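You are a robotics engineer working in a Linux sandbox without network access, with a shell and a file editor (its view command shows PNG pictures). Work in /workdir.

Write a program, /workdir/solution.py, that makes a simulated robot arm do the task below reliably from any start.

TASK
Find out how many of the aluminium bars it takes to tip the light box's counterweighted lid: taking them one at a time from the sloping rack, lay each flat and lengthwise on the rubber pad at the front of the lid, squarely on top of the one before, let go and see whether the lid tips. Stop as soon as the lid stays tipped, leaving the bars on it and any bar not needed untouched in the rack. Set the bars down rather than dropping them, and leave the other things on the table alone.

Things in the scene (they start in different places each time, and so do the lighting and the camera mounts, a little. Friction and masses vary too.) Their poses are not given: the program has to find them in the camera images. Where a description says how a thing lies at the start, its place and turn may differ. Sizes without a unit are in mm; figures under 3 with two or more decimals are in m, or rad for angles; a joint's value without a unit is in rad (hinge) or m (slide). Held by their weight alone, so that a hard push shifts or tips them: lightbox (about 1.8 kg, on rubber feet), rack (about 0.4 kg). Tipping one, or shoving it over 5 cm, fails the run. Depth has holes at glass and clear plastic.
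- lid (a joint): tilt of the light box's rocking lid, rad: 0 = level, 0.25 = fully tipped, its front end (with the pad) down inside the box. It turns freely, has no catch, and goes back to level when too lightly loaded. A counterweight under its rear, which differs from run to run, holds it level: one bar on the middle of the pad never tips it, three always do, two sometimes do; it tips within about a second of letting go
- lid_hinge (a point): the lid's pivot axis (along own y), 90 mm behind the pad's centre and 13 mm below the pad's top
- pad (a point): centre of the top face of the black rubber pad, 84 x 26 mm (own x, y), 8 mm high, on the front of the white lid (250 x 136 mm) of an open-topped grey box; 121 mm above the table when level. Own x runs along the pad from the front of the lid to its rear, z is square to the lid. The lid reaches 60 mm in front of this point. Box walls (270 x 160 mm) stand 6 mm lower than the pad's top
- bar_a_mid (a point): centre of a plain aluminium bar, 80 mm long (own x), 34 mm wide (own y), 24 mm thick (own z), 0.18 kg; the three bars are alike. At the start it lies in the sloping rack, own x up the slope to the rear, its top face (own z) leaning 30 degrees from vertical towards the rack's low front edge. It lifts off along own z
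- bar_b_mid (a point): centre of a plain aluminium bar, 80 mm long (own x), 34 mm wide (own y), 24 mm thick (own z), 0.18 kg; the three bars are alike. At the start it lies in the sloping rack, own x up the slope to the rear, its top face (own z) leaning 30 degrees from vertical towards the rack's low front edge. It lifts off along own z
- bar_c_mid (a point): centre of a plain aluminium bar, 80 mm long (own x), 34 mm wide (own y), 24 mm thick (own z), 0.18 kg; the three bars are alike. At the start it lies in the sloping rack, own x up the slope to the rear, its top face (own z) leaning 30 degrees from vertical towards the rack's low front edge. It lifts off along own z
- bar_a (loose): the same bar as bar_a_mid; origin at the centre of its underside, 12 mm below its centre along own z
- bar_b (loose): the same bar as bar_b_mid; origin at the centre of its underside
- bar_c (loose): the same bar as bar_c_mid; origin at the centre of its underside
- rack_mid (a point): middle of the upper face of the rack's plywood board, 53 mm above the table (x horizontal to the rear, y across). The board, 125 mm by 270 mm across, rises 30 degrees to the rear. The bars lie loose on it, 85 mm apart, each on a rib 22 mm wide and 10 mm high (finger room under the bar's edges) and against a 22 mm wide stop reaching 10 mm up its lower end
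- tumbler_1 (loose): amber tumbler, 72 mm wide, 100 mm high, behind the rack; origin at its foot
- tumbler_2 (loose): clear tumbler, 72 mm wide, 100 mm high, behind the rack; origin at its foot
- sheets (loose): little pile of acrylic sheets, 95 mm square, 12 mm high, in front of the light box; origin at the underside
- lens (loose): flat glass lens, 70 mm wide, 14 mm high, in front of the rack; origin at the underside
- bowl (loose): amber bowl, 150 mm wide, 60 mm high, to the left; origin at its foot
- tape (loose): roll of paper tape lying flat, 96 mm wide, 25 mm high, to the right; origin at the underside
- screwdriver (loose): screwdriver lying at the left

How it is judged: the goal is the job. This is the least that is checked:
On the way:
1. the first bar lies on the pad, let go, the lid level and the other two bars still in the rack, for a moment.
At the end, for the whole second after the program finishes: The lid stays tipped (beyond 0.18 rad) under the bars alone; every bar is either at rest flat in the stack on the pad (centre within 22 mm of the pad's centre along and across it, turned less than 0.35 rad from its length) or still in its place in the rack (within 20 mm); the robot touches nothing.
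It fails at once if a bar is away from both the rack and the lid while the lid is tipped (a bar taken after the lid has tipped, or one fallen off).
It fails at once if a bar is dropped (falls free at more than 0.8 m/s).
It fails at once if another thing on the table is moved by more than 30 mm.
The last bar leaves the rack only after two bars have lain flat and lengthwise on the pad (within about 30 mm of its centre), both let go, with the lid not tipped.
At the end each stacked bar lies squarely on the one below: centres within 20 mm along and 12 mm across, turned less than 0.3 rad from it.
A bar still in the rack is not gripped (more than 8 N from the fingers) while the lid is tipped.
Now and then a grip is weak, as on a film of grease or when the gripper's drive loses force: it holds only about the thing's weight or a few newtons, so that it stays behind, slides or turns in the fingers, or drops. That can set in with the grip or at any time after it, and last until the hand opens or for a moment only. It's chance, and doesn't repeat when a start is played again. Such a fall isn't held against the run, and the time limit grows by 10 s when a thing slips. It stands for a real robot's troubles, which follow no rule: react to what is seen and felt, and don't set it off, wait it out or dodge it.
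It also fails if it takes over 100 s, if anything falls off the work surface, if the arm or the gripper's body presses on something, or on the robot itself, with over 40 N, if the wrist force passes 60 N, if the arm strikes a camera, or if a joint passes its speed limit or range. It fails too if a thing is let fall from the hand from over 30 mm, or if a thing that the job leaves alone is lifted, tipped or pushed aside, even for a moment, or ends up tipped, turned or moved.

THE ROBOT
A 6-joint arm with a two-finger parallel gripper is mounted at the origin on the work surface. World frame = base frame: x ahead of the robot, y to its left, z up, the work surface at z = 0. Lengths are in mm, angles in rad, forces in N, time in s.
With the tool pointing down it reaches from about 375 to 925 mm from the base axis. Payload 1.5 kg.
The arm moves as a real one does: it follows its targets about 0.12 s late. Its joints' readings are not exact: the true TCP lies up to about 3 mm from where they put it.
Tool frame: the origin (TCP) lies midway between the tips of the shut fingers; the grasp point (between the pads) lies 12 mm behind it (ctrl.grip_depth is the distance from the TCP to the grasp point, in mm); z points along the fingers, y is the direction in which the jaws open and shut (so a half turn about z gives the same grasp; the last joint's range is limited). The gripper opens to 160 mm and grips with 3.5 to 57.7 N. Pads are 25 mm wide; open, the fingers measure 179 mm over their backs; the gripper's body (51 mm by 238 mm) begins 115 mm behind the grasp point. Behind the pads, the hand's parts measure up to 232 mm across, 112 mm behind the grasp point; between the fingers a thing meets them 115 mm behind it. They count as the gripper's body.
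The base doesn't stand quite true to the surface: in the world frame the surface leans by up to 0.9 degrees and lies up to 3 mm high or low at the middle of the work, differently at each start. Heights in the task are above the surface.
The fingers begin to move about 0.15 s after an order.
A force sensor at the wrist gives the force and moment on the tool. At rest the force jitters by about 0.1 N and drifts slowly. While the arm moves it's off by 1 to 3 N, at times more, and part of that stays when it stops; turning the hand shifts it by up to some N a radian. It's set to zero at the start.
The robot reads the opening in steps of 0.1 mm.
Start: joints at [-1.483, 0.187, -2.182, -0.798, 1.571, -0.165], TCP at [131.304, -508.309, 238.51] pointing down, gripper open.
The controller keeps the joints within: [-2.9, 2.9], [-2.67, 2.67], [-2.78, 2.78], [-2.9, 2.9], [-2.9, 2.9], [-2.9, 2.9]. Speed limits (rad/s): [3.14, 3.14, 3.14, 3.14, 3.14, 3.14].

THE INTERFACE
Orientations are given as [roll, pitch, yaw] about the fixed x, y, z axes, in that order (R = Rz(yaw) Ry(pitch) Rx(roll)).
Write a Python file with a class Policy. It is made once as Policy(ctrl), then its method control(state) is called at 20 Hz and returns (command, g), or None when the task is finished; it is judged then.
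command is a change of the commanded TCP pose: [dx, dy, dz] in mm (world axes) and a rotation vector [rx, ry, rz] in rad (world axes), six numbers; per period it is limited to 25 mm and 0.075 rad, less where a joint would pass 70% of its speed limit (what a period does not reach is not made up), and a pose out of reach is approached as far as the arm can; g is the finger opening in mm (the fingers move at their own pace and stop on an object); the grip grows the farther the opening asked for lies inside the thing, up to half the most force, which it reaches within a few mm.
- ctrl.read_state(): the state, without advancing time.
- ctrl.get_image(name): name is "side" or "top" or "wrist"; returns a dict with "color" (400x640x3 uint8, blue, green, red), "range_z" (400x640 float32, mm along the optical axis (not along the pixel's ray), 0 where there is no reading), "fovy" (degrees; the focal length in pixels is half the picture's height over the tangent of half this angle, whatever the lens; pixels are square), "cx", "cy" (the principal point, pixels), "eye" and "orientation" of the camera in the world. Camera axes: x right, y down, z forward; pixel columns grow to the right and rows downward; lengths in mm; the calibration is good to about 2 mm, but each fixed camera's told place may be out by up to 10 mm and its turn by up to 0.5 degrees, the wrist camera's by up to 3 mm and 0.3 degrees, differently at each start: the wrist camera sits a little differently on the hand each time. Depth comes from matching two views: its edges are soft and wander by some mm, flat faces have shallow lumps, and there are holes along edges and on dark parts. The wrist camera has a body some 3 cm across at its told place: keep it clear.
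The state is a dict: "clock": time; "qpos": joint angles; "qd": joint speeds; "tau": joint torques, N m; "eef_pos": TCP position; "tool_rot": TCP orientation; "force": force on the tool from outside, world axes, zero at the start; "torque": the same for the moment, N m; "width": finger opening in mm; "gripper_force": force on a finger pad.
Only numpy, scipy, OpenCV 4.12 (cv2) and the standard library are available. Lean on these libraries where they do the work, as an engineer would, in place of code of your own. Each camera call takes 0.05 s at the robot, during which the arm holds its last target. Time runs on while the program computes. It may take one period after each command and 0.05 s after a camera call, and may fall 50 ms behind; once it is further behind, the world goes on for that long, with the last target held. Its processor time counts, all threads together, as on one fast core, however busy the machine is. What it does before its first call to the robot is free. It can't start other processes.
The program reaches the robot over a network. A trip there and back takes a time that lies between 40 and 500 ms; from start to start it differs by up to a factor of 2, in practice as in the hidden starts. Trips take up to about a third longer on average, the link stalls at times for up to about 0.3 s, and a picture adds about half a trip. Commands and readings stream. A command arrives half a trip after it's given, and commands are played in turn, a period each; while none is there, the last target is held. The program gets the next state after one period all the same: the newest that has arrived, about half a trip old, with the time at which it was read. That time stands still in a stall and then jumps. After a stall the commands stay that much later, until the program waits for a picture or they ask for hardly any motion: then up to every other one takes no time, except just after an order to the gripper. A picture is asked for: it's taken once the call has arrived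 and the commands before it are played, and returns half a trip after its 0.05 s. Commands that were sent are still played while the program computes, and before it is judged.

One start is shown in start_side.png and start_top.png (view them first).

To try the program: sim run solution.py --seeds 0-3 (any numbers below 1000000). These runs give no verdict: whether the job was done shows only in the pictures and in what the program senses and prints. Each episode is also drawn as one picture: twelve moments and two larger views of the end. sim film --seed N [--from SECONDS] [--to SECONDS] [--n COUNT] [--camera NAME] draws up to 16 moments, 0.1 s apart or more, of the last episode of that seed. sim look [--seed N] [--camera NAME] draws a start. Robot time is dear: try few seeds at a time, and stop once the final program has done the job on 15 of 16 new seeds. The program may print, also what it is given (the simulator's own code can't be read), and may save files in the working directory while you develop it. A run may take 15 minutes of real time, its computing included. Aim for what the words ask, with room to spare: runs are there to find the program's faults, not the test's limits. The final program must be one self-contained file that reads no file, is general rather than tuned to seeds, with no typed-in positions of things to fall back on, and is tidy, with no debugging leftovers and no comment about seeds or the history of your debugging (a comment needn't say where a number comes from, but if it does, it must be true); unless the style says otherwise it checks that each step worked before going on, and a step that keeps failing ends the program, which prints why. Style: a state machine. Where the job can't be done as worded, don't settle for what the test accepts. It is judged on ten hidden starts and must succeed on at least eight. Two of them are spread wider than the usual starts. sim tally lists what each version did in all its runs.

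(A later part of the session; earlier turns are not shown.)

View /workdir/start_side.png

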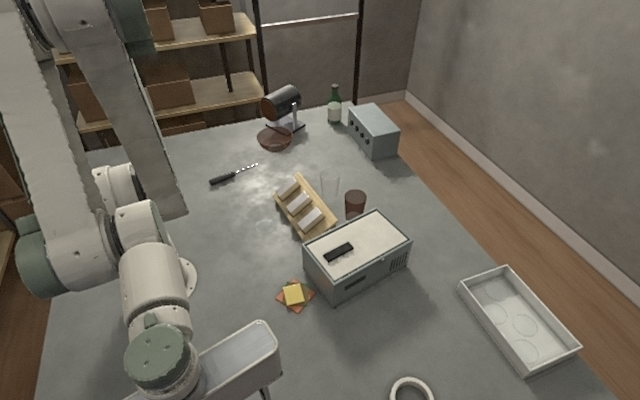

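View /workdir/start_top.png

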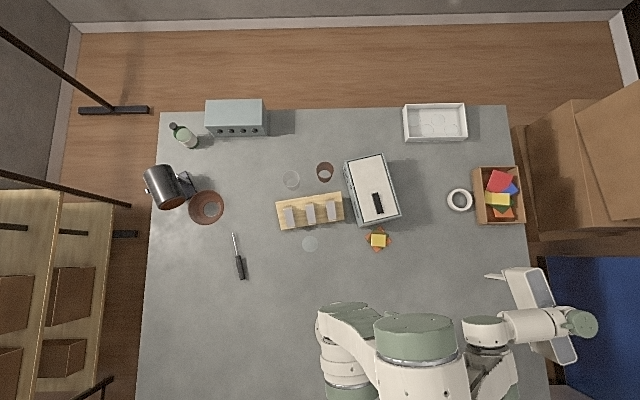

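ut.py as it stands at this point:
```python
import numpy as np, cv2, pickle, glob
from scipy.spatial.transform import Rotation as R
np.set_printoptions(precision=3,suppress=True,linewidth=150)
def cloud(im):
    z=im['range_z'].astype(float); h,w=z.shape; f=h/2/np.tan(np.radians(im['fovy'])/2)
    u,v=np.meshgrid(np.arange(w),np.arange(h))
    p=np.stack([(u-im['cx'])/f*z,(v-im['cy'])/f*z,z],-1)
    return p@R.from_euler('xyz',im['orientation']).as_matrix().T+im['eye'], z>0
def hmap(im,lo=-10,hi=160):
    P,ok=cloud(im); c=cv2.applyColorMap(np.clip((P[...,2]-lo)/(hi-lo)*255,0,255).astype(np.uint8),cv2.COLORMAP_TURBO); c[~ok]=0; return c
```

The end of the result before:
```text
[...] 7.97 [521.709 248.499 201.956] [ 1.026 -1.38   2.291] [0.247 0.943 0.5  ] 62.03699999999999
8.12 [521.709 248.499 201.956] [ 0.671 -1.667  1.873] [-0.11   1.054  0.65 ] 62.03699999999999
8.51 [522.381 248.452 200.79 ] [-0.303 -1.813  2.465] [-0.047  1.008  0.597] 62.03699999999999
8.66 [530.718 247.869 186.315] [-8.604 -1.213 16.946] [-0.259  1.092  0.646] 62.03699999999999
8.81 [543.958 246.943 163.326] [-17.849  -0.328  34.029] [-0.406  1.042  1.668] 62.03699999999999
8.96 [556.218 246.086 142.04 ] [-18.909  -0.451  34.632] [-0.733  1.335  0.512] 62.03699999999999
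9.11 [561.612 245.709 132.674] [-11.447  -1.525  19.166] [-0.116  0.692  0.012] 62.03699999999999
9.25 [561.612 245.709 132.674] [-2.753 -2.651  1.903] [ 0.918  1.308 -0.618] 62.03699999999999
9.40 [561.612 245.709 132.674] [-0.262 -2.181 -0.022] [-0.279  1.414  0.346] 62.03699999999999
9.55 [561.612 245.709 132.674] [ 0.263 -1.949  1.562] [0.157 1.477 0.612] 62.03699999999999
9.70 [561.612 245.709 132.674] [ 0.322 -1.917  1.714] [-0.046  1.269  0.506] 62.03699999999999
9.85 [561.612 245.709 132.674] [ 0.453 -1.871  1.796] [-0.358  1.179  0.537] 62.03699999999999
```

```bash
cd /workdir; cat > fing.py <<'E'
from ut import *
ims=[]
for f in sorted(glob.glob('data/s0*')):
    d=pickle.load(open(f,'rb')); ims.append((d['wrist'],d['st']))
for f in sorted(glob.glob('data/p1*')):
    p,_=pickle.load(open(f,'rb'))
    for n in ('lid130','rack150'): ims.append((p[n],p[n]['st']))
out=[]
for im,st in ims:
    P,ok=cloud(im); T=(P-st['eef_pos'])@R.from_euler('xyz',st['tool_rot']).as_matrix(); w=st['width']/2
    q=T[ok&(T[...,2]<20)]
    s=''
    for sg in (-1,1):
        y=sg*q[:,1]-w
        a=q[(abs(y)<4)&(abs(q[:,0])<7)&(q[:,2]>-40)&(q[:,2]<-10)]
        b=q[(y>3)&(y<9)&(q[:,0]>6)&(q[:,0]<20)&(q[:,2]>-70)&(q[:,2]<-15)]
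        c=q[(y>-3)&(y<10)&(abs(q[:,0])<14)&(q[:,2]>-15)]
        s+=' | y %.2f x %.2f ztip %.2f'%(np.median(a[:,1])-sg*w if len(a) else np.nan,np.median(b[:,0]),np.percentile(c[:,2],90))
    print(s)
    c=np.full((420,1280,3),255,np.uint8)
    for x,y,z in q:
        if -130<z<10:
            if abs(y)<130: c[int(30-z*3),int(400+y*3)]=(0,0,0)
            if -60<x<70: c[int(30-z*3),int(1000+x*3)]=(255,0,0) if y>0 else (0,0,255)
    cv2.line(c,(0,30),(1280,30),(0,200,0)); cv2.line(c,(1000,0),(1000,420),(0,200,0));cv2.line(c,(400,0),(400,420),(0,200,0))
    out.append(c)
cv2.imwrite('m.png',np.vstack([out[0],out[4],out[6]]))
E
python3 fing.py
```

View /workdir/m.png

```text
 | y -0.24 x 10.68 ztip -4.06 | y 0.36 x 10.83 ztip -3.17
 | y -2.84 x 10.99 ztip -4.29 | y -2.74 x 11.52 ztip -0.64
 | y -0.11 x 10.97 ztip -3.09 | y -0.36 x 10.67 ztip -2.73
 | y -0.55 x 13.13 ztip -3.73 | y -0.56 x 13.15 ztip 2.92
 | y 0.01 x 10.91 ztip 1.07 | y -0.14 x 10.80 ztip 0.30
 | y -0.07 x 10.95 ztip 0.66 | y -0.14 x 10.85 ztip 2.09
 | y -2.72 x 11.10 ztip -1.77 | y -2.97 x 11.55 ztip 3.22
 | y -2.50 x 11.02 ztip -3.41 | y -2.99 x 11.52 ztip 3.00
```

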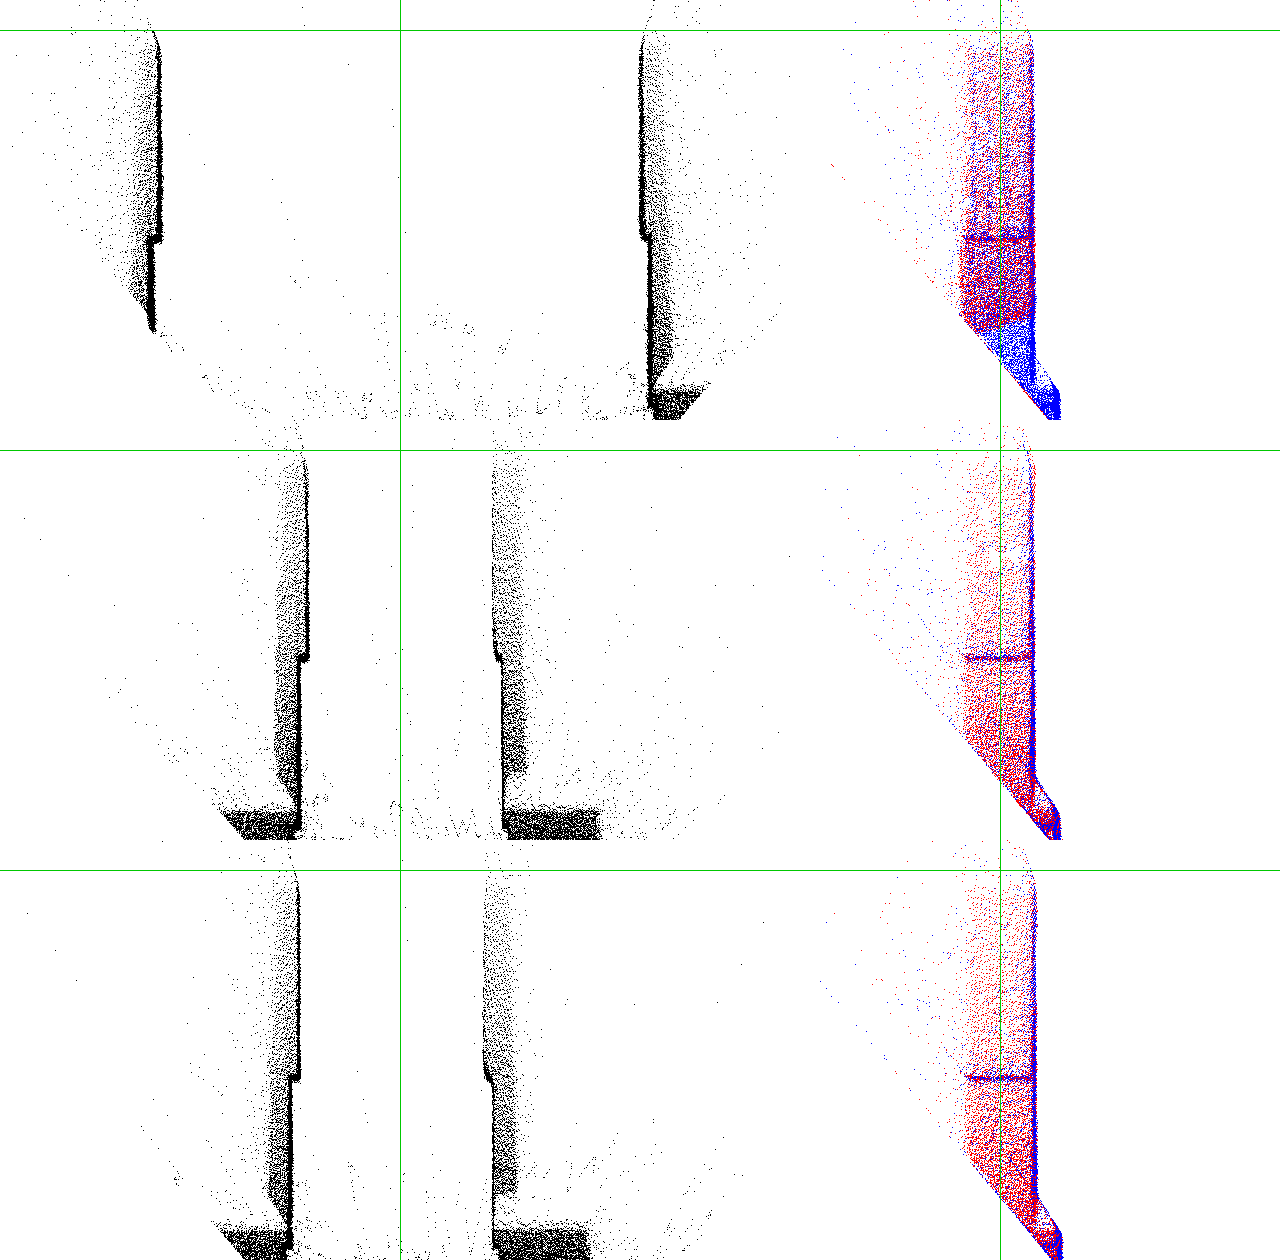

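```bash
cd /workdir; cat > solution.py <<'E'
"""Stack aluminium bars on the light box's pad, one at a time, until its lid tips.

The top camera gives a rough place for the box and the rack; all else is measured with the
wrist camera.  Poses are 4x4 matrices in the world frame, lengths in mm, angles in rad.
"""
from collections import Counter, namedtuple
from itertools import product

import cv2
import numpy as np
from scipy.spatial.transform import Rotation

PERIOD = 0.05

# The things.
BAR = np.array([80.0, 34.0, 24.0])
BAR_COUNT = 3
PAD = np.array([84.0, 26.0, 8.0])
PAD_HEIGHT = 121.0
PAD_FROM_BOX_CENTRE = -65.0
PAD_TO_HINGE = np.array([90.0, 0.0, -13.0])
RACK_HEIGHT = 53.0
RACK_SLOPE = np.radians(30)
BAR_ABOVE_BOARD = 22.0
LEVEL_TILT, TIPPED_TILT = 0.03, 0.19

# The arm and the hand.
SHOULDER_HEIGHT, SHOULDER_OFFSET = 339.56, 86.33
UPPER_ARM, FOREARM, WRIST_LINK, TOOL_LENGTH = 420.47, 333.94, 206.47, 275.17
FINGER_HALF_WIDTH, FINGER_THICKNESS = 12.5, 11.0
FINGER_FRONT, FINGER_PAD_END = 11.5, -69.0      # landmarks on the fingers: tool x, tool z
CAMERA_ON_HAND = np.array([77.0, 21.0, -200.0])

# How the job is done.
VIEW_OPENING = 70.0
SQUEEZE = 14.0              # the opening asked for lies this far inside the bar
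TIP_CLEARANCE = 3.0         # fingertips above the bar's underside
STANDOFF = 45.0             # length of the straight approach to a grasp
HOVER = 32.0                # gap under a carried bar
PRESS = 1.0                 # how far a bar is lowered past its seat
MAX_LEAN = np.radians(52)
SQUARE = (8.0, 5.0, 0.12)   # along, across, turn: a bar further out is laid again
SQUARE_WHEN_TIPPED = (17.0, 10.0, 0.25)
MAX_TRIES = 4

Face = namedtuple("Face", "frame size pixels")
Grasp = namedtuple("Grasp", "tool bar_in_hand width opening")


class Failure(Exception):
    """A step that cannot be completed."""


# ---------------------------------------------------------------- geometry

def pose(xyz=(0, 0, 0), rpy=(0, 0, 0)):
    return frame(Rotation.from_euler("xyz", rpy).as_matrix(), xyz)


def frame(axes, origin):
    m = np.eye(4)
    m[:3, :3], m[:3, 3] = axes, origin
    return m


def frame_xz(x, z, origin):
    """The frame with the given z axis and its x axis as near to x as can be."""
    y = np.cross(z, x)
    y /= np.linalg.norm(y)
    return frame(np.column_stack([np.cross(y, z), y, z]), origin)


def local(m, points):
    """World points in the frame m."""
    return (points - m[:3, 3]) @ m[:3, :3]


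def raised(m, height):
    return pose((0, 0, height)) @ m


def distance(a, b):
    return np.linalg.norm(a[:3, 3] - b[:3, 3])


def lean(tool):
    return np.arccos(np.clip(-tool[2, 2], -1, 1))


DOWN = pose(rpy=(np.pi, 0, 0))
BAR_SYMMETRIES = [np.diag([x, x * z, z, 1.0]) for x, z in product((1, -1), repeat=2)]


def to_vector(tool):
    """Position, and roll, pitch and yaw counted from pointing straight down."""
    return np.r_[tool[:3, 3], Rotation.from_matrix((tool @ DOWN)[:3, :3]).as_euler("xyz")]


def from_vector(v):
    return pose(v[:3], v[3:]) @ DOWN


def reachable(tool):
    """Whether the arm takes this pose with room to its joint limits and above the things."""
    axis = tool[:3, 2]
    wrist = tool[:3, 3] - TOOL_LENGTH * axis
    radius = np.hypot(*wrist[:2])
    if lean(tool) > MAX_LEAN or radius < 250 or abs(to_vector(tool)[5]) > 2.1:
        return False
    base = np.arctan2(wrist[1], wrist[0]) - np.arcsin(SHOULDER_OFFSET / radius)
    outward = np.array([np.cos(base), np.sin(base), 0])
    pitch = np.arctan2(-axis[2], axis @ outward)
    out = wrist @ outward - WRIST_LINK * np.sin(pitch)
    up = wrist[2] - WRIST_LINK * np.cos(pitch)
    span = np.hypot(out, up - SHOULDER_HEIGHT)
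    cos_elbow = (span ** 2 - UPPER_ARM ** 2 - FOREARM ** 2) / (2 * UPPER_ARM * FOREARM)
    return np.cos(2.65) < cos_elbow < np.cos(0.45) and min(up, wrist[2]) > 185


def fit_plane(points, tolerances):
    """Centre and unit normal (pointing up) of a plane, trimming outliers step by step."""
    kept = points
    for tolerance in tolerances:
        centre = kept.mean(0)
        normal = np.linalg.eigh(np.cov(kept.T))[1][:, 0]
        error = np.abs((points - centre) @ normal)
        kept = points[error < max(tolerance, np.median(error))]
    return centre, normal * np.sign(normal[2])


# ---------------------------------------------------------------- perception

class Picture:
    """A colour and depth picture as world points; shift corrects the camera's told place."""

    def __init__(self, image, shift=0.0):
        depth = cv2.medianBlur(image["range_z"], 3)
        rows, cols = depth.shape
        focal = rows / 2 / np.tan(np.radians(image["fovy"]) / 2)
        u, v = np.meshgrid(np.arange(cols) - image["cx"], np.arange(rows) - image["cy"])
        axes = Rotation.from_euler("xyz", image["orientation"]).as_matrix()
        self.rays = (np.dstack([u / focal, v / focal, np.ones_like(u)]) @ axes.T).astype("f4")
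        self.eye = (image["eye"] + shift).astype("f4")
        self.points = self.eye + self.rays * depth[..., None]
        self.valid = depth > 0
        self.grey = cv2.cvtColor(image["color"], cv2.COLOR_BGR2GRAY)

    def on_plane(self, rays, centre, normal):
        return self.eye + rays * ((centre - self.eye) @ normal / (rays @ normal))[:, None]

    def outline(self, rays, centre, normal):
        """Frame (x along the long side) and size of the rectangle the rays cover on a plane."""
        plane = frame_xz(np.eye(3)[np.argmin(np.abs(normal))], normal, centre)
        flat = local(plane, self.on_plane(rays, centre, normal))[:, :2]
        middle, size, angle = cv2.minAreaRect(flat.astype("f4"))
        turn = np.radians(angle) + (np.pi / 2 if size[0] < size[1] else 0)
        return plane @ pose((*middle, 0), (0, 0, turn)), np.sort(size)[::-1]

    def faces(self, mask):
        """The small flat rectangular faces among the masked pixels."""
        smooth = cv2.GaussianBlur(self.points, (0, 0), 1.3)
        normals = np.cross(cv2.Sobel(smooth, -1, 1, 0), cv2.Sobel(smooth, -1, 0, 1))
        normals /= np.linalg.norm(normals, axis=2, keepdims=True) + 1e-9
        flat = np.linalg.norm(cv2.blur(normals, (5, 5)), axis=2) > 0.985
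        facing = np.abs(np.einsum("ijk,ijk->ij", normals, self.rays)) > 0.4
        seeds = cv2.morphologyEx((flat & facing & mask).astype("u1"), cv2.MORPH_OPEN,
                                 np.ones((5, 5)))
        _, labels, stats, _ = cv2.connectedComponentsWithStats(seeds, connectivity=4)
        found = []
        for k, (x, y, w, h, area) in enumerate(stats):
            if k == 0 or not 80 < area < 16000:
                continue
            window = np.s_[max(y - 25, 0):y + h + 25, max(x - 25, 0):x + w + 25]
            points, seed = self.points[window], labels[window] == k
            centre, normal = fit_plane(points[seed], (1.0, 0.8, 0.8))
            near = (np.abs((points - centre) @ normal) < 2.0) & mask[window]
            near = cv2.morphologyEx(near.astype("u1"), cv2.MORPH_OPEN, np.ones((7, 7)))
            parts = cv2.connectedComponents(near, connectivity=4)[1]
            overlap = parts[seed & (parts > 0)]
            if len(overlap) == 0:
                continue
            region = parts == np.bincount(overlap).argmax()
            normal *= np.sign((self.eye - centre) @ normal)
            where, size = self.outline(self.rays[window][region], centre, normal)
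            found.append(Face(where, size, self.grey[window][region]))
        return found

    def bars(self, mask):
        """Poses of the bars that show a whole face, the best seen first."""
        found = []
        for face in sorted(self.faces(mask), key=lambda f: -len(f.pixels)):
            bar = bar_behind(face)
            if bar is not None and all(distance(bar, other) > 20 for other in found):
                found.append(bar)
        return found


def bar_behind(face):
    """The pose of the bar that this is a face of, or None."""
    for long, short, deep in ((0, 1, 2), (0, 2, 1), (1, 2, 0)):
        excess = face.size - BAR[[long, short]]
        if -9 < excess[0] < 4 and -6.5 < excess[1] < 3.5:
            axes = np.zeros((3, 3))
            axes[:, [long, short, deep]] = face.frame[:3, :3]
            axes[:, short] *= np.linalg.det(axes)
            return frame(axes, face.frame[:3, 3] - face.frame[:3, 2] * BAR[deep] / 2)
    return None


def box_model(x, y):
    """Heights of the light box about its centre, and where they count."""
    return (PAD_HEIGHT - 7) * ((abs(x) < 135) & (abs(y) < 80)), (abs(x) < 155) & (abs(y) < 100)


def rack_model(x, y):
    """Heights of the full rack about its centre, and where they count."""
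    board = (abs(x) < 54) & (abs(y) < 135)
    bars = (abs(x + 15) < 35) & (abs(y) < 102) & (abs((y + 42.5) % 85 - 42.5) < 17)
    heights = board * (RACK_HEIGHT + x * np.tan(RACK_SLOPE)) + bars * 34 / np.cos(RACK_SLOPE)
    return heights, (abs(x) < 70) & (abs(y) < 145)


def locate(picture, models):
    """Match height models to the table top within reach: (pose, rms misfit) for each."""
    cell, corner, shape, half = 5.0, np.array([150.0, -700.0]), (180, 280), 37
    points = picture.points[picture.valid]
    cells = np.floor((points[:, :2] - corner) / cell).astype(int)
    inside = ((cells >= 0) & (cells < shape)).all(1)
    points, cells = points[inside], cells[inside]
    centre, normal = fit_plane(points[np.abs(points[:, 2]) < 30][::7], (12, 6, 4, 4))
    heights = np.zeros(shape, "f4")
    np.maximum.at(heights, tuple(cells.T), np.minimum((points - centre) @ normal, 200))
    x, y = np.mgrid[-half:half + 1, -half:half + 1] * cell
    results = []
    for model in models:
        fits = []
        for yaw in np.radians(np.arange(-72, 73, 4)):
            c, s = np.cos(yaw), np.sin(yaw)
            template, mask = (a.astype("f4") for a in model(x * c + y * s, y * c - x * s))
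            misfit = cv2.matchTemplate(heights, template, cv2.TM_SQDIFF, mask=mask) / mask.sum()
            least, _, (col, row), _ = cv2.minMaxLoc(misfit)
            fits.append((least, yaw, *(corner + (np.array([row, col]) + half + 0.5) * cell)))
        least, yaw, *place = min(fits)
        results.append((pose((*place, 0), (0, 0, yaw)), np.sqrt(max(least, 0))))
    return results


def camera_shift(picture, tool, width):
    """Correction to the wrist camera's place, in tool axes, from where it sees the fingers."""
    x, y, z = local(tool, picture.points[picture.valid]).T
    middles = [np.median(y[(abs(y - side * width / 2) < 5) & (abs(x) < 7) & (abs(z + 35) < 20)])
               for side in (-1, 1)]
    dy = np.mean(middles)
    out = abs(y - dy) - width / 2
    dx = np.median(x[(out > 4) & (out < 9) & (abs(x - FINGER_FRONT) < 6) & (abs(z + 55) < 30)])
    dx -= FINGER_FRONT
    dz = np.median(z[(abs(out - 1.5) < 0.7) & (abs(x - dx) < 8) & (abs(z - FINGER_PAD_END) < 7)])
    dz -= FINGER_PAD_END
    return -np.clip(np.nan_to_num([dx, dy, dz]), -3.5, 3.5)


def lid_plane(picture, mask, pad):
    """Centre and normal of the lid, from the part that lies round and behind the pad."""
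    points = picture.points[mask][::3]
    x, y, z = local(pad, points).T
    lid = (x > -30) & (x < 165) & (abs(y) < 50) & ((x > 60) | (abs(y) > 30)) & (abs(z + 8) < 38)
    if lid.sum() < 500:
        raise Failure("the lid is not in view")
    return fit_plane(points[lid], (8, 4, 2, 1.5, 1, 1, 1))


def find_pad(picture, mask, rough):
    """The pad's frame: a dark rectangle on the white lid near the rough pose, or None."""
    centre, normal = lid_plane(picture, mask, rough)
    white = np.median(picture.grey[mask & (np.abs((picture.points - centre) @ normal) < 2)])
    dark = cv2.morphologyEx((picture.grey < 0.5 * white).astype("u1"), cv2.MORPH_OPEN,
                            np.ones((9, 9)))
    _, labels, stats, _ = cv2.connectedComponentsWithStats(dark)
    for k in np.flatnonzero((stats[:, 4] > 1000) & (stats[:, 4] < 10000)):
        pad, size = picture.outline(picture.rays[labels == k], centre + PAD[2] * normal, normal)
        if distance(pad, rough) < 45 and (np.abs(size - PAD[:2]) < 8).all():
            return frame_xz(pad[:3, 0] * np.sign(pad[:3, 0] @ rough[:3, 0]), normal, pad[:3, 3])
    return None


def obstacles(picture, mask):
    """Points the hand must keep off: what is seen, and glass, which shows as holes in depth."""
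    steps = cv2.morphologyEx(picture.points[..., 2].copy(), cv2.MORPH_GRADIENT, np.ones((3, 3)))
    solid = picture.points[::2, ::2][(mask & (steps < 6))[::2, ::2]]
    holes = cv2.morphologyEx((~picture.valid).astype("u1"), cv2.MORPH_OPEN, np.ones((9, 9)))
    rays = picture.rays[::2, ::2][holes[::2, ::2] > 0]
    return np.vstack([solid, picture.on_plane(rays, np.array([0, 0, 18.0]), np.eye(3)[2])])


# ---------------------------------------------------------------- grasp planning

def awkwardness(tool):
    return lean(tool) ** 2 + 0.05 * to_vector(tool)[5] ** 2


def placing_pose(bar_in_hand, seat):
    """The handiest tool pose that lays the held bar flat with its centre at seat, or None."""
    tools = [seat @ turn @ np.linalg.inv(bar_in_hand) for turn in BAR_SYMMETRIES]
    tools = [t for t in tools if reachable(t) and reachable(raised(t, HOVER + 15))]
    return min(tools, key=awkwardness, default=None)


def tip_clearance(tool, seat):
    """Height of the fingertips' lowest corner above the underside of a bar lying at seat."""
    tip = np.linalg.inv(seat) @ tool
    return tip[2, 3] + BAR[2] / 2 - FINGER_HALF_WIDTH * abs(tip[2, 0])


def collides(tool, opening, points):
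    p = local(tool, points)
    x, y, z = abs(p[:, 0]), abs(p[:, 1]) - opening / 2, p[:, 2]
    fingers = (x < FINGER_HALF_WIDTH + 2) & (y > -2) & (y < FINGER_THICKNESS + 2) & (z < 1.5)
    body = (x < 31) & (abs(p[:, 1]) < 124) & (z < -118)
    camera = np.linalg.norm(p - CAMERA_ON_HAND, axis=1) < 40
    return (fingers | body | camera).sum() > 6


def plan_grasp(bar, seat, points):
    """The best free grasp of a bar, across it or by its ends, that can lay it flat at seat."""
    own = local(bar, points)
    points = points[(np.abs(own) > BAR / 2 + 4).any(1) & (np.linalg.norm(own, axis=1) < 280)]
    options = []
    for jaw, side, angle in product((1, 0), (1, -1), np.radians(np.arange(0, 360, 5))):
        y, across = side * np.eye(3)[jaw], np.eye(3)[1 - jaw]
        z = np.cos(angle) * np.eye(3)[2] + np.sin(angle) * across
        if abs(z[2]) < np.cos(MAX_LEAN) or -bar[2, :3] @ z < np.cos(MAX_LEAN):
            continue
        depth = (BAR[2] / 2 - TIP_CLEARANCE - FINGER_HALF_WIDTH * abs(z @ across)) / abs(z[2])
        grip = frame_xz(np.cross(y, z), z, depth * z)
        cost = awkwardness(bar @ grip) + 2 * np.arccos(abs(z[2])) ** 2 + (jaw == 0)
        for gap, penalty in ((24, 0), (12, 0.5)):
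            options.append((cost + penalty, grip, BAR[jaw], BAR[jaw] + gap))
    for _, grip, width, opening in sorted(options, key=lambda option: option[0]):
        tool, in_hand = bar @ grip, np.linalg.inv(grip)
        if (reachable(tool) and reachable(tool @ pose((0, 0, -STANDOFF)))
                and not collides(tool, opening, points)
                and placing_pose(in_hand, seat) is not None):
            return Grasp(tool, in_hand, width, opening)
    return None


def view_pose(target, yaw, gap, ahead=50.0):
    """A tool pose that shows the target point `ahead` of the fingertips and `gap` beyond them."""
    for pitch in (0, 0.15, -0.15, 0.3, -0.3, 0.45, -0.45):
        tool = pose(target, (0, pitch, yaw)) @ DOWN @ pose((-ahead, 0, -gap))
        if reachable(tool):
            return tool
    raise Failure(f"no view of {np.round(target)} is within reach")


# ---------------------------------------------------------------- the robot

class Arm:
    """Motions and pictures.  Its generators yield one command per period."""

    def __init__(self, ctrl):
        self.ctrl = ctrl
        self.state = ctrl.read_state()
        self.target = self.tool
        self.opening = self.state["width"]
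        self.camera_shift = np.zeros(3)

    @property
    def tool(self):
        return pose(self.state["eef_pos"], self.state["tool_rot"])

    @property
    def clock(self):
        return self.state["clock"]

    def step(self, tool):
        turn = Rotation.from_matrix(tool[:3, :3] @ self.target[:3, :3].T).as_rotvec()
        command = np.r_[tool[:3, 3] - self.target[:3, 3], turn]
        self.target = tool
        return command, self.opening

    def move(self, *legs, abort=lambda: False):
        """Go along legs (tool pose, top speed), rounding the corners; False if aborted."""
        start = to_vector(self.target)
        changes = np.diff([start] + [to_vector(tool) for tool, _ in legs], axis=0)
        lengths = np.linalg.norm(changes[:, :3], axis=1)
        durations = np.max([1.5 * lengths / [speed for _, speed in legs],
                            1.5 * np.linalg.norm(changes[:, 3:], axis=1) / 1.1,
                            np.sqrt(6 * lengths / 1000) + PERIOD], axis=0)
        overlaps = 0.3 * np.minimum(durations[:-1], durations[1:])
        begins = np.r_[0, np.cumsum(durations[:-1] - overlaps)]
        time, pace = 0.0, 1.0
        while time < begins[-1] + durations[-1] and pace > 0:
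            if pace < 1 or abort():
                pace -= 0.2
            time += PERIOD * max(pace, 0)
            u = np.clip((time - begins) / durations, 0, 1)
            yield self.step(from_vector(start + (u * u * (3 - 2 * u)) @ changes))
        return pace == 1

    def wait(self, done, timeout):
        """Hold still until done() is true; False if the time runs out first."""
        deadline = self.clock + timeout
        while not done():
            if self.clock > deadline:
                return False
            yield self.step(self.target)
        return True

    def settle(self):
        """Wait for the arm to arrive and stand still, and take that pose as the commanded one."""
        began, moved = self.clock, self.clock

        def still():
            nonlocal moved
            late = distance(self.tool, self.target) > 2.5 and self.clock < began + 1.0
            if late or np.abs(self.state["qd"]).max() > 0.02:
                moved = self.clock
            return self.clock > moved + 0.12

        yield from self.wait(still, 2.5)
        self.target = self.tool

    def picture(self):
        image = self.ctrl.get_image("wrist")
        self.state = self.ctrl.read_state()
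        return Picture(image, self.tool[:3, :3] @ self.camera_shift)


class Policy:
    """The state machine.  Each state is a generator that returns the next state."""

    def __init__(self, ctrl):
        self.ctrl = ctrl
        self.arm = Arm(ctrl)
        self.pad = None         # the pad's frame with the lid level
        self.rack = None
        self.slots = []         # where the bars lay in the rack, nearest to the pad first
        self.stack = []         # the bars that lie squarely on the pad, lowest first
        self.grasp = None
        self.bar = None         # where the bar being handled was last known to be
        self.released = -np.inf
        self.tries = Counter()
        self.machine = self.run()

    def control(self, state):
        self.arm.state = state
        return next(self.machine, None)

    def run(self):
        state = self.survey
        try:
            while state:
                state = yield from state()
        except Failure as failure:
            self.say(f"giving up in {state.__name__}: {failure}")
            yield from self.arm.settle()

    # ------------------------------------------------------------ helpers

    def say(self, text):
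        print(f"[{self.arm.clock:5.1f} s] {text}")

    def retry(self, why, state):
        """Go on to a state after a setback, unless this one keeps happening to the same bar."""
        self.tries[why, len(self.stack)] += 1
        if self.tries[why, len(self.stack)] >= MAX_TRIES:
            raise Failure(f"{why}, {MAX_TRIES} times")
        self.say(why)
        return state

    def stack_top(self):
        return self.pad[2, 3] + BAR[2] * len(self.stack)

    def seat(self):
        """Where the next bar's centre goes: between the pad's centre and the bar below."""
        below = local(self.pad, self.stack[-1][:3, 3]) if self.stack else np.zeros(3)
        return self.pad @ pose((*below[:2] / 2, BAR[2] * (len(self.stack) + 0.5)))

    def route(self, goal, floor, speed):
        """Legs to the goal that cross over the table no lower than floor."""
        here = self.arm.target
        if np.hypot(*(goal - here)[:2, 3]) < 70:
            return [(goal, speed)]
        legs = [raised(here, floor - here[2, 3])] if here[2, 3] < floor else []
        if goal[2, 3] < floor:
            legs.append(raised(goal, floor - goal[2, 3]))
        return [(tool, speed) for tool in legs + [goal]]

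    def look(self, tool, first=(), not_before=-np.inf):
        """Take the empty hand to a view: the picture, and which of its pixels are not the hand."""
        arm = self.arm
        yield from arm.move(*first) if first else ()
        arm.opening = VIEW_OPENING
        yield from arm.move(*self.route(tool, self.stack_top() + 55, 400))
        yield from arm.settle()
        yield from arm.wait(lambda: arm.clock > not_before, 3.0)
        picture = arm.picture()
        return picture, picture.valid & (local(arm.tool, picture.points)[..., 2] > 12)

    def lid_view(self):
        target = self.pad[:3, 3] + (0, 0, BAR[2] * (len(self.stack) + 1))
        return view_pose(target, to_vector(self.pad @ DOWN)[5], 85, ahead=30)

    def layer(self, bar, pad):
        """Which layer of the stack a bar lies flat in, counted from 0, or None."""
        own = np.linalg.inv(pad) @ bar
        layer = round(own[2, 3] / BAR[2] - 0.5)
        flat = abs(own[2, 2]) > np.cos(0.12) and abs(own[2, 3] - BAR[2] * (layer + 0.5)) < 5
        return layer if flat and layer >= 0 and (np.abs(own[:2, 3]) < (45, 25)).all() else None

    def in_slot(self, bar):
        return any(distance(bar, slot) < 12 and abs(bar[:3, 2] @ slot[:3, 2]) > 0.97
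                   for slot in self.slots)

    def strays(self, picture, mask):
        """The bars in view that are neither in the stack nor in their places in the rack."""
        found = [bar for bar in picture.bars(mask) if not self.in_slot(bar)
                 and all(distance(bar, other) > 18 for other in self.stack + [self.pad])]
        return sorted(found, key=lambda bar: distance(bar, self.bar))

    def choose(self, bar, picture, mask):
        """Plan how to take this bar."""
        self.bar = bar
        self.grasp = plan_grasp(bar, self.seat(), obstacles(picture, mask))
        if self.grasp is None:
            return self.retry(f"no free grasp on the bar", self.search)
        return self.grip

    def lost(self):
        return self.arm.state["width"] < self.grasp.width - 6

    def after_loss(self):
        """Let the hand rise from where the bar left it, then find out where the bars are."""
        arm = self.arm
        self.bar = arm.tool
        self.released = arm.clock
        yield from self.let_go(self.grasp.opening)
        near_lid = distance(self.bar, self.pad) < 250
        return self.retry("the bar slipped from the fingers",
                          self.check_lid if near_lid else self.check_rack)

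    def let_go(self, opening):
        arm = self.arm
        arm.opening = opening
        if not (yield from arm.wait(lambda: arm.state["width"] > opening - 5, 3.0)):
            raise Failure("the fingers do not open")
        self.released = arm.clock
        yield from arm.move((arm.target @ pose((0, 0, -STANDOFF)), 200))

    # ------------------------------------------------------------ states

    def survey(self):
        """Find the box and the rack roughly, and swing round the base towards the box."""
        arm = self.arm
        top = Picture(self.ctrl.get_image("top"))
        (box, box_misfit), (rack, rack_misfit) = locate(top, (box_model, rack_model))
        if box_misfit > 50 or rack_misfit > 35:
            return self.retry("the box or the rack is not to be seen", self.survey)
        self.pad = box @ pose((PAD_FROM_BOX_CENTRE, 0, PAD_HEIGHT))
        self.rack = rack @ pose((0, 0, RACK_HEIGHT), (0, -RACK_SLOPE, 0))
        arm.opening = VIEW_OPENING
        view = self.lid_view()
        via = (to_vector(arm.target) + to_vector(view)) / 2
        via[:2] *= max(1, 480 / np.hypot(*via[:2]))
        yield from arm.move((from_vector(via), 450), (view, 450))
        return self.measure_pad

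    def measure_pad(self):
        """Calibrate the wrist camera on the fingers and find the pad exactly."""
        arm = self.arm
        arm.camera_shift = np.zeros(3)
        picture, mask = yield from self.look(self.lid_view())
        arm.camera_shift = camera_shift(picture, arm.tool, arm.state["width"])
        pad = find_pad(picture, mask, self.pad)
        if pad is None:
            return self.retry("the pad is not to be seen", self.measure_pad)
        self.pad = pose(arm.tool[:3, :3] @ arm.camera_shift) @ pad
        return self.check_rack

    def check_rack(self):
        """Count the bars in the rack; take the next one if all the others are accounted for."""
        target = (self.rack @ pose((0, 0, BAR_ABOVE_BOARD)))[:3, 3]
        view = view_pose(target, to_vector(self.rack @ DOWN)[5], 115, ahead=55)
        picture, mask = yield from self.look(view)
        bars = sorted(picture.bars(mask), key=lambda bar: distance(bar, self.pad))
        if not self.slots:
            bars = [bar for bar in bars if (np.abs(local(self.rack, bar[:3, 3] ) - (0, 0, BAR_ABOVE_BOARD)) < (35, 125, 18)).all()]
            if len(bars) != BAR_COUNT:
                return self.retry("not all the bars are to be seen in the rack", self.check_rack)
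            self.slots = bars
        waiting = [bar for bar in bars if self.in_slot(bar)]
        if len(waiting) + len(self.stack) < BAR_COUNT:
            strays = self.strays(picture, mask)
            if strays:
                self.bar = strays[0]
                return self.inspect_stray
            return self.search
        return self.choose(waiting[0], picture, mask)

    def search(self):
        """Look from high up for a bar that has gone astray, beginning where it was lost."""
        x, y = self.bar[:2, 3]
        for dx, dy in ((0, 0), (-130, 0), (130, 0), (0, 170), (0, -170)):
            spot = np.array([x + dx, y + dy, 30.0])
            spot[:2] *= np.clip(np.hypot(*spot[:2]), 440, 800) / np.hypot(*spot[:2])
            view = view_pose(spot, np.arctan2(spot[1], spot[0]), self.stack_top() + 40)
            picture, mask = yield from self.look(view)
            strays = self.strays(picture, mask)
            if strays:
                self.bar = strays[0]
                return self.inspect_stray
        return self.retry("a bar is missing", self.check_lid)

    def inspect_stray(self):
        """Take a close look at a stray bar from right above it."""
        spot = self.bar[:3, 3]
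        gap = max(100, self.pad[2, 3] + 35 - spot[2])
        picture, mask = yield from self.look(view_pose(spot, np.arctan2(spot[1], spot[0]), gap, 60))
        strays = self.strays(picture, mask)
        if not strays:
            return self.retry("the stray bar is not where it was seen", self.search)
        self.say(f"a bar lies astray at {np.round(strays[0][:3, 3])}")
        return self.choose(strays[0], picture, mask)

    def grip(self):
        """Reach round the chosen bar and close the fingers on it."""
        arm, grasp = self.arm, self.grasp
        arm.opening = grasp.opening
        before = grasp.tool @ pose((0, 0, -STANDOFF))
        yield from arm.move(*self.route(before, min(arm.target[2, 3], 175), 300))
        yield from arm.settle()
        rest = arm.state["force"]

        def blocked():
            return np.linalg.norm(arm.state["force"] - rest) > 8

        yield from arm.move((grasp.tool, 80), abort=blocked)
        yield from arm.wait(lambda: blocked() or distance(arm.tool, grasp.tool) < 1.5, 1.0)
        if blocked():
            yield from arm.move((before, 150))
            return self.retry("the fingers met something on the way to the bar", self.check_rack)
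        arm.opening = grasp.width - SQUEEZE
        yield from arm.wait(lambda: arm.state["gripper_force"] > 15 or self.lost(), 2.0)
        if abs(arm.state["width"] - grasp.width) > 4 or arm.state["gripper_force"] < 15:
            yield from self.let_go(grasp.opening)
            return self.retry("the fingers have no firm hold of the bar", self.check_rack)
        return self.carry

    def carry(self):
        """Lift the bar off and bring it over its seat."""
        arm, grasp = self.arm, self.grasp
        hover = raised(placing_pose(grasp.bar_in_hand, self.seat()), HOVER)
        off = self.rack[:3, 2] if self.in_slot(self.bar) else np.eye(3)[2]
        lifted = pose(30 * off) @ arm.target
        legs = [(lifted, 80), (raised(lifted, max(hover[2, 3] - lifted[2, 3], 0)), 250), (hover, 330)]
        if not (yield from arm.move(*legs, abort=self.lost)):
            return self.after_loss
        return self.set_down

    def set_down(self):
        """See how the bar sits in the fingers, then lower it flat on to its seat."""
        arm, grasp = self.arm, self.grasp
        yield from arm.settle()
        picture = arm.picture()
        if self.lost():
            return self.after_loss
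        x, y, z = np.moveaxis(local(arm.tool, picture.points), 2, 0)
        between = (abs(y) < grasp.width / 2 + 3) & (abs(x) < 90) & (abs(z) < 70)
        expected = arm.tool @ grasp.bar_in_hand
        bars = [bar for bar in picture.bars(picture.valid & between)
                if all(distance(bar, other) > 15 for other in self.stack + [self.pad])]
        if not bars:
            return self.retry("the bar is not to be seen in the fingers", self.set_down)
        in_hand = np.linalg.inv(arm.tool) @ bars[0]
        seat = self.seat()
        tool = placing_pose(in_hand, seat)
        if tool is None:
            raise Failure("the bar has turned too far in the fingers")
        self.say(f"in hand: moved {local(expected, bars[0][:3, 3]).round(1)} turn {Rotation.from_matrix(tool[:3,:3]@arm.tool[:3,:3].T).as_rotvec().round(3)} tip {tip_clearance(tool, seat):.1f}")
        if not (yield from arm.move((raised(tool, 10), 100), (raised(tool, -PRESS), 22),
                                    abort=self.lost)):
            return self.after_loss
        yield from arm.settle()
        self.bar = seat
        yield from self.let_go(grasp.width + (28 if grasp.width < BAR[0] else 60))
        return self.check_lid

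    def check_lid(self):
        """See whether the lid has tipped and whether the top bar lies squarely on the stack."""
        picture, mask = yield from self.look(self.lid_view(), not_before=self.released + 1.8)
        normal = self.pad[:3, :3].T @ lid_plane(picture, mask, self.pad)[1]
        tilt = np.arctan2(-normal[0], normal[2])
        pad = self.pad @ pose(PAD_TO_HINGE, (0, -tilt, 0)) @ pose(-PAD_TO_HINGE)
        tipped = tilt > TIPPED_TILT
        on_lid = [bar for bar in picture.bars(mask) if distance(bar, pad) > 8
                  and (np.abs(local(pad, bar[:3, 3]) - (65, 0, 45)) < (140, 85, 50)).all()]
        on_lid.sort(key=lambda bar: local(pad, bar[:3, 3])[2])
        askew = []
        for bar in on_lid:
            layer = self.layer(bar, pad)
            level = self.pad @ np.linalg.inv(pad) @ bar
            if layer is None or layer > len(self.stack):
                askew.append(bar)
                continue
            self.stack = self.stack[:layer]
            limits = SQUARE_WHEN_TIPPED if tipped else SQUARE
            offsets = [offset(level, base) for base in [self.pad] + self.stack[-1:]]
            self.say(f"layer {layer} {np.round(offsets,2)} z {local(pad, bar[:3,3])[2]:.1f}")
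            if (np.array(offsets) < limits).all():
                self.stack.append(level)
            else:
                askew.append(bar)
        if askew:
            return self.retry("a bar lies askew on the lid", self.choose(askew[-1], picture, mask))
        if LEVEL_TILT < tilt <= TIPPED_TILT:
            self.released = self.arm.clock - 1.0
            return self.retry("the lid is neither level nor tipped", self.check_lid)
        self.say(f"{len(self.stack)} on the pad, lid at {tilt:.3f} rad")
        if tipped:
            return self.confirm
        if len(self.stack) == BAR_COUNT:
            self.released = self.arm.clock
            return self.retry("the lid is level under all the bars", self.check_lid)
        return self.check_rack

    def confirm(self):
        """Make sure that the lid stays tipped."""
        picture, mask = yield from self.look(self.arm.target, not_before=self.arm.clock + 0.7)
        if lid_plane(picture, mask, self.pad)[1] @ self.pad[:3, 2] > np.cos(TIPPED_TILT):
            return self.retry("the lid did not stay tipped", self.check_lid)
        self.say(f"done: it takes {len(self.stack)} bars to tip the lid")
        return None


def offset(bar, base):
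    """How far a bar lies from square on a base: along, across and turn."""
    own = np.linalg.inv(base) @ bar
    return abs(own[0, 3]), abs(own[1, 3]), np.arcsin(min(abs(own[1, 0]), 1))
E
cat > off.py <<'E'
from ut import *
import solution as S, time
for f in sorted(glob.glob('data/s0*')):
    d=pickle.load(open(f,'rb')); t=time.time()
    print([(np.r_[p[:2,3],np.arctan2(p[1,0],p[0,0])],m) for p,m in S.locate(S.Picture(d['top']),(S.box_model,S.rack_model))],time.time()-t)
    st=d['st']; print(S.camera_shift(S.Picture(d['wrist']),S.pose(st['eef_pos'],st['tool_rot']),st['width']))
for f in sorted(glob.glob('data/p1*')):
    p,_=pickle.load(open(f,'rb'))
    (box,_),(rack,_)=S.locate(S.Picture(p['top']),(S.box_model,S.rack_model))
    for n in ('lid130','lid60','rack150','rack70'):
        t=time.time(); pic=S.Picture(p[n]); st=p[n]['st']; tool=S.pose(st['eef_pos'],st['tool_rot']); mask=pic.valid&(S.local(tool,pic.points)[...,2]>12)
        print(n,S.camera_shift(pic,tool,st['width']))
        if 'lid' in n: pad=S.find_pad(pic,mask,box@S.pose((-65,0,121))); print(' pad',S.to_vector(pad@S.DOWN))
        for fc in pic.faces(mask): print('   ',fc.size,fc.frame[:3,3],fc.frame[:3,2],len(fc.pixels),np.median(fc.pixels),S.bar_behind(fc) is not None)
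        print(time.time()-t)
        if 'rack' in n:
            t=time.time(); g=S.plan_grasp(pic.bars(mask)[0],pad@S.pose((0,0,12)),S.obstacles(pic,mask)); print(S.to_vector(g.tool),g.opening,time.time()-t)
E
OMP_NUM_THREADS=1 python3 off.py
```

```text
[(array([587.5  , 262.5  ,  -0.279]), np.float64(28.902338206598333)), (array([ 522.5, -152.5,    0. ]), np.float64(20.53055881399344))] 0.2606351375579834
[ 0.618 -0.174  0.335]
[(array([ 652.5  , -157.5  ,    0.209]), np.float64(30.06466115055442)), (array([607.5 , 237.5 ,  -0.07]), np.float64(19.978399437687617))] 0.23685550689697266
[-0.119  2.787  0.43 ]
[(array([602.5  , 257.5  ,  -0.209]), np.float64(27.88556392280724)), (array([ 592.5  , -222.5  ,   -0.279]), np.float64(19.607997648340938))] 0.23139286041259766
[ 0.641  0.142 -0.01 ]
[(array([ 592.5 , -162.5 ,    0.07]), np.float64(30.945188241356178)), (array([472.5  , 232.5  ,   0.209]), np.float64(18.750935849040808))] 0.23124313354492188
[-1.699  0.446  1.784]
lid130 [0.529 0.021 0.307]
 pad [516.563 279.165 124.592   0.014   0.005  -0.233]
    [126.2    80.497] [516.915 -53.607  52.162] [-0.5   -0.011  0.866] 4309 113.0 False
    [46.57  26.766] [541.907 -61.468  85.858] [ 0.874 -0.01   0.486] 659 96.0 False
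    [80.327 25.114] [505.595 -46.029  72.563] [ 0.008  1.    -0.012] 1280 116.0 True
    [81.042 34.896] [500.119 -61.341  81.665] [-0.5   -0.007  0.866] 1740 86.0 True
    [83.646 26.29 ] [515.722 281.275 124.816] [ 0.006 -0.013  1.   ] 2341 44.0 True
    [86.462 53.82 ] [559.242 653.583  20.492] [-0.003 -0.026  1.   ] 1798 57.0 False
    [65.129 63.48 ] [475.534 501.904   6.123] [ 0.004 -0.012  1.   ] 1826 133.0 False
    [60.96  50.921] [387.007 332.174  15.725] [ 0.    -0.015  1.   ] 1295 149.0 False
    [213.028 165.74 ] [321.676 368.876   4.502] [ 0.001 -0.015  1.   ] 10750 117.0 False
    [91.532 65.133] [308.59  490.72    6.157] [ 0.002 -0.006  1.   ] 1662 119.0 False
0.07182049751281738
lid60 [0.532 0.146 0.357]
 pad [515.151 278.774 125.14    0.013   0.006  -0.241]
    [131.909  44.452] [514.935 -29.337  52.083] [-0.499 -0.028  0.866] 3278 124.0 False
    [35.374 19.141] [534.662 -53.521  -1.75 ] [ 0.011 -0.062  0.998] 511 71.0 True
    [83.938 26.24 ] [515.551 280.853 125.312] [ 0.002 -0.015  1.   ] 3572 43.0 True
    [65.146 64.009] [475.516 501.574   6.629] [ 0.007 -0.019  1.   ] 2450 136.0 False
    [74.955 31.996] [468.955 636.441   8.989] [0.01  0.027 1.   ] 995 141.0 True
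    [63.901 35.835] [375.528 335.627  16.508] [-0.008 -0.013  1.   ] 1177 147.0 False
    [214.967  95.467] [347.25  369.409   4.953] [ 0.    -0.014  1.   ] 8763 116.0 False
0.06516385078430176
rack150 [0.51  0.055 0.282]
    [264.151  52.669] [ 782.468 -447.957   20.895] [-1.    -0.008  0.002] 5509 119.0 False
    [165.263  80.959] [621.755 176.39   13.268] [-0.236 -0.971 -0.034] 4485 55.0 False
    [66.42  60.765] [644.002 170.455  40.26 ] [-0.246 -0.966 -0.077] 1664 55.0 False
    [270.612 124.73 ] [ 515.608 -148.651   53.81 ] [-0.5   -0.015  0.866] 16645 117.0 False
    [77.86  32.223] [ 498.851 -153.591   83.358] [-0.499 -0.022  0.866] 2515 120.0 True
    [78.121 32.509] [ 499.09  -232.087   82.108] [-0.504 -0.008  0.863] 2287 130.0 True
    [69.827 32.92 ] [501.701 -61.789  86.905] [-0.498 -0.005  0.867] 2065 143.0 False
    [66.329 59.594] [ 515.012 -505.61    -4.603] [ 0.007 -0.002  1.   ] 2139 93.0 False
    [196.298 115.827] [ 403.516 -122.108    0.234] [ 0.002 -0.009  1.   ] 12179 119.0 False
    [62.13 51.71] [ 377.516 -194.566   -0.665] [ 0.004 -0.024  1.   ] 1430 119.0 False
0.06426572799682617
[ 507.206 -153.144   66.447    0.033   -0.348   -0.022] 58.0 0.059275150299072266
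rack70 [0.659 0.252 0.266]
    [253.588  43.342] [ 782.163 -442.928   17.205] [-1.    -0.007 -0.011] 6062 120.0 False
    [270.893 124.975] [ 515.119 -149.248   54.193] [-0.499 -0.015  0.866] 23317 126.0 False
    [78.559 33.232] [ 499.302 -232.35    82.894] [-0.498 -0.015  0.867] 3682 109.0 True
    [79.999 32.109] [ 497.843 -154.019   83.431] [-0.5   -0.018  0.866] 4212 113.0 True
    [72.412 34.381] [499.99  -62.804  86.499] [-0.499 -0.011  0.867] 3431 143.0 True
    [62.465 21.134] [ 521.489 -492.425   -3.821] [-0.011 -0.033  0.999] 1085 89.0 False
    [165.778  60.265] [ 428.899 -132.277    0.517] [ 0.002 -0.011  1.   ] 9582 117.0 False
0.05407977104187012
[ 506.206 -153.68    66.521    0.016   -0.349    0.004] 58.0 0.057158708572387695
lid130 [-0.075  2.949  0.399]
 pad [ 595.222 -177.736  119.993    0.005    0.013    0.229]
    [56.855 41.302] [ 816.412 -364.691   -0.174] [ 0.013 -0.004  1.   ] 1562 160.0 False
    [75.74  66.059] [ 833.546 -470.287   -0.607] [ 0.018 -0.017  1.   ] 2509 160.0 False
    [127.77   52.536] [599.158 123.516  53.07 ] [-0.489  0.031  0.872] 3868 120.0 False
    [80.632 26.122] [589.917 136.226  72.828] [-0.078 -0.997 -0.003] 1255 88.0 True
    [82.878 25.402] [ 596.606 -177.24   120.122] [ 0.015 -0.003  1.   ] 2277 64.0 True
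    [238.654  73.736] [ 521.514 -596.005   32.904] [-0.01   1.    -0.002] 6470 95.0 False
    [65.392 62.31 ] [ 542.421 -465.39    -1.388] [ 0.007 -0.01   1.   ] 1726 89.0 False
    [32.828 22.75 ] [ 550.359 -410.124   11.669] [0.089 0.996 0.024] 217 132.0 True
    [263.93  178.337] [ 372.593 -139.708    1.728] [ 0.014 -0.003  1.   ] 14558 100.0 False
    [58.408 31.14 ] [ 454.757 -217.127   12.462] [ 0.014 -0.017  1.   ] 712 105.0 False
0.08397102355957031
lid60 [-0.113  2.798  0.528]
 pad [ 595.789 -178.294  120.22     0.006    0.013    0.228]
    [63.563 23.707] [ 789.23  -313.699   18.638] [-0.02   0.999  0.03 ] 692 127.0 False
    [53.466 19.695] [ 808.092 -366.675    0.507] [ 0.048 -0.001  0.999] 942 152.0 False
    [34.379 26.636] [ 815.054 -446.618    0.301] [ 0.033 -0.065  0.997] 568 154.0 True
    [36.14  22.642] [616.47  138.83   -0.806] [-0.001 -0.017  1.   ] 599 87.0 True
    [73.13  22.249] [572.504 104.542  39.5  ] [-0.496  0.033  0.867] 808 113.0 True
    [83.948 25.73 ] [ 596.431 -177.663  120.374] [0.015 0.    1.   ] 3615 56.0 True
    [65.692 63.213] [ 542.32  -468.11    -1.219] [ 0.016 -0.005  1.   ] 2278 88.0 False
    [223.263 108.587] [ 397.589 -149.08     1.581] [ 0.014 -0.002  1.   ] 10777 92.0 False
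    [50.172 34.513] [ 448.876 -218.191   12.619] [ 0.009 -0.004  1.   ] 898 96.0 False
    [51.255 24.103] [ 470.219 -596.822    2.681] [ 0.046  0.999 -0.004] 591 85.0 False
0.06523656845092773
rack150 [-0.129  2.895  0.567]
    [237.979 109.468] [817.247 428.298  49.769] [-1.    -0.008  0.014] 10683 54.0 False
    [125.304  55.832] [723.663 -84.375 109.511] [ 0.015 -0.     1.   ] 3447 186.0 False
    [269.288 120.444] [641.66  -85.448  54.755] [-0.23   0.973  0.004] 16970 75.0 False
    [270.361 123.886] [609.386 234.491  51.647] [-0.485  0.037  0.874] 17732 135.0 False
    [77.328 33.509] [598.711 317.068  81.207] [-0.484  0.042  0.874] 2516 121.0 True
    [77.375 32.586] [593.078 238.203  81.203] [-0.487  0.04   0.873] 2542 124.0 True
    [78.181 32.536] [586.53  153.583  81.205] [-0.482  0.038  0.875] 2567 130.0 True
    [192.474 139.454] [491.431 296.797  -0.396] [0.017 0.    1.   ] 14346 117.0 False
    [63.908 50.16 ] [496.378 499.22   -0.669] [ 0.015 -0.003  1.   ] 2415 115.0 False
0.06934237480163574
[594.563 152.944  64.144  -0.001  -0.331  -0.078] 58.0 0.06102585792541504
rack70 [-0.038  2.907  0.471]
    [234.412  77.521] [817.101 426.142  39.508] [-1.    -0.007  0.009] 9003 52.0 False
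    [177.012 154.782] [796.844 204.159  -4.8  ] [ 0.015 -0.     1.   ] 10778 147.0 False
    [201.992  99.572] [701.937 -71.337  10.635] [-0.23   0.973  0.   ] 10758 73.0 False
    [69.304 33.988] [602.748 316.978  83.71 ] [-0.484  0.038  0.874] 3372 113.0 False
    [77.95  33.907] [586.421 153.289  81.468] [-0.485  0.037  0.874] 4365 125.0 True
    [77.206 31.621] [592.914 238.05   81.435] [-0.485  0.035  0.874] 4127 114.0 True
    [162.337  85.885] [515.397 283.776  -0.452] [0.017 0.001 1.   ] 10203 78.0 False
0.054524898529052734
[594.497 152.669  64.427  -0.002  -0.333  -0.072] 58.0 0.05461406707763672
```

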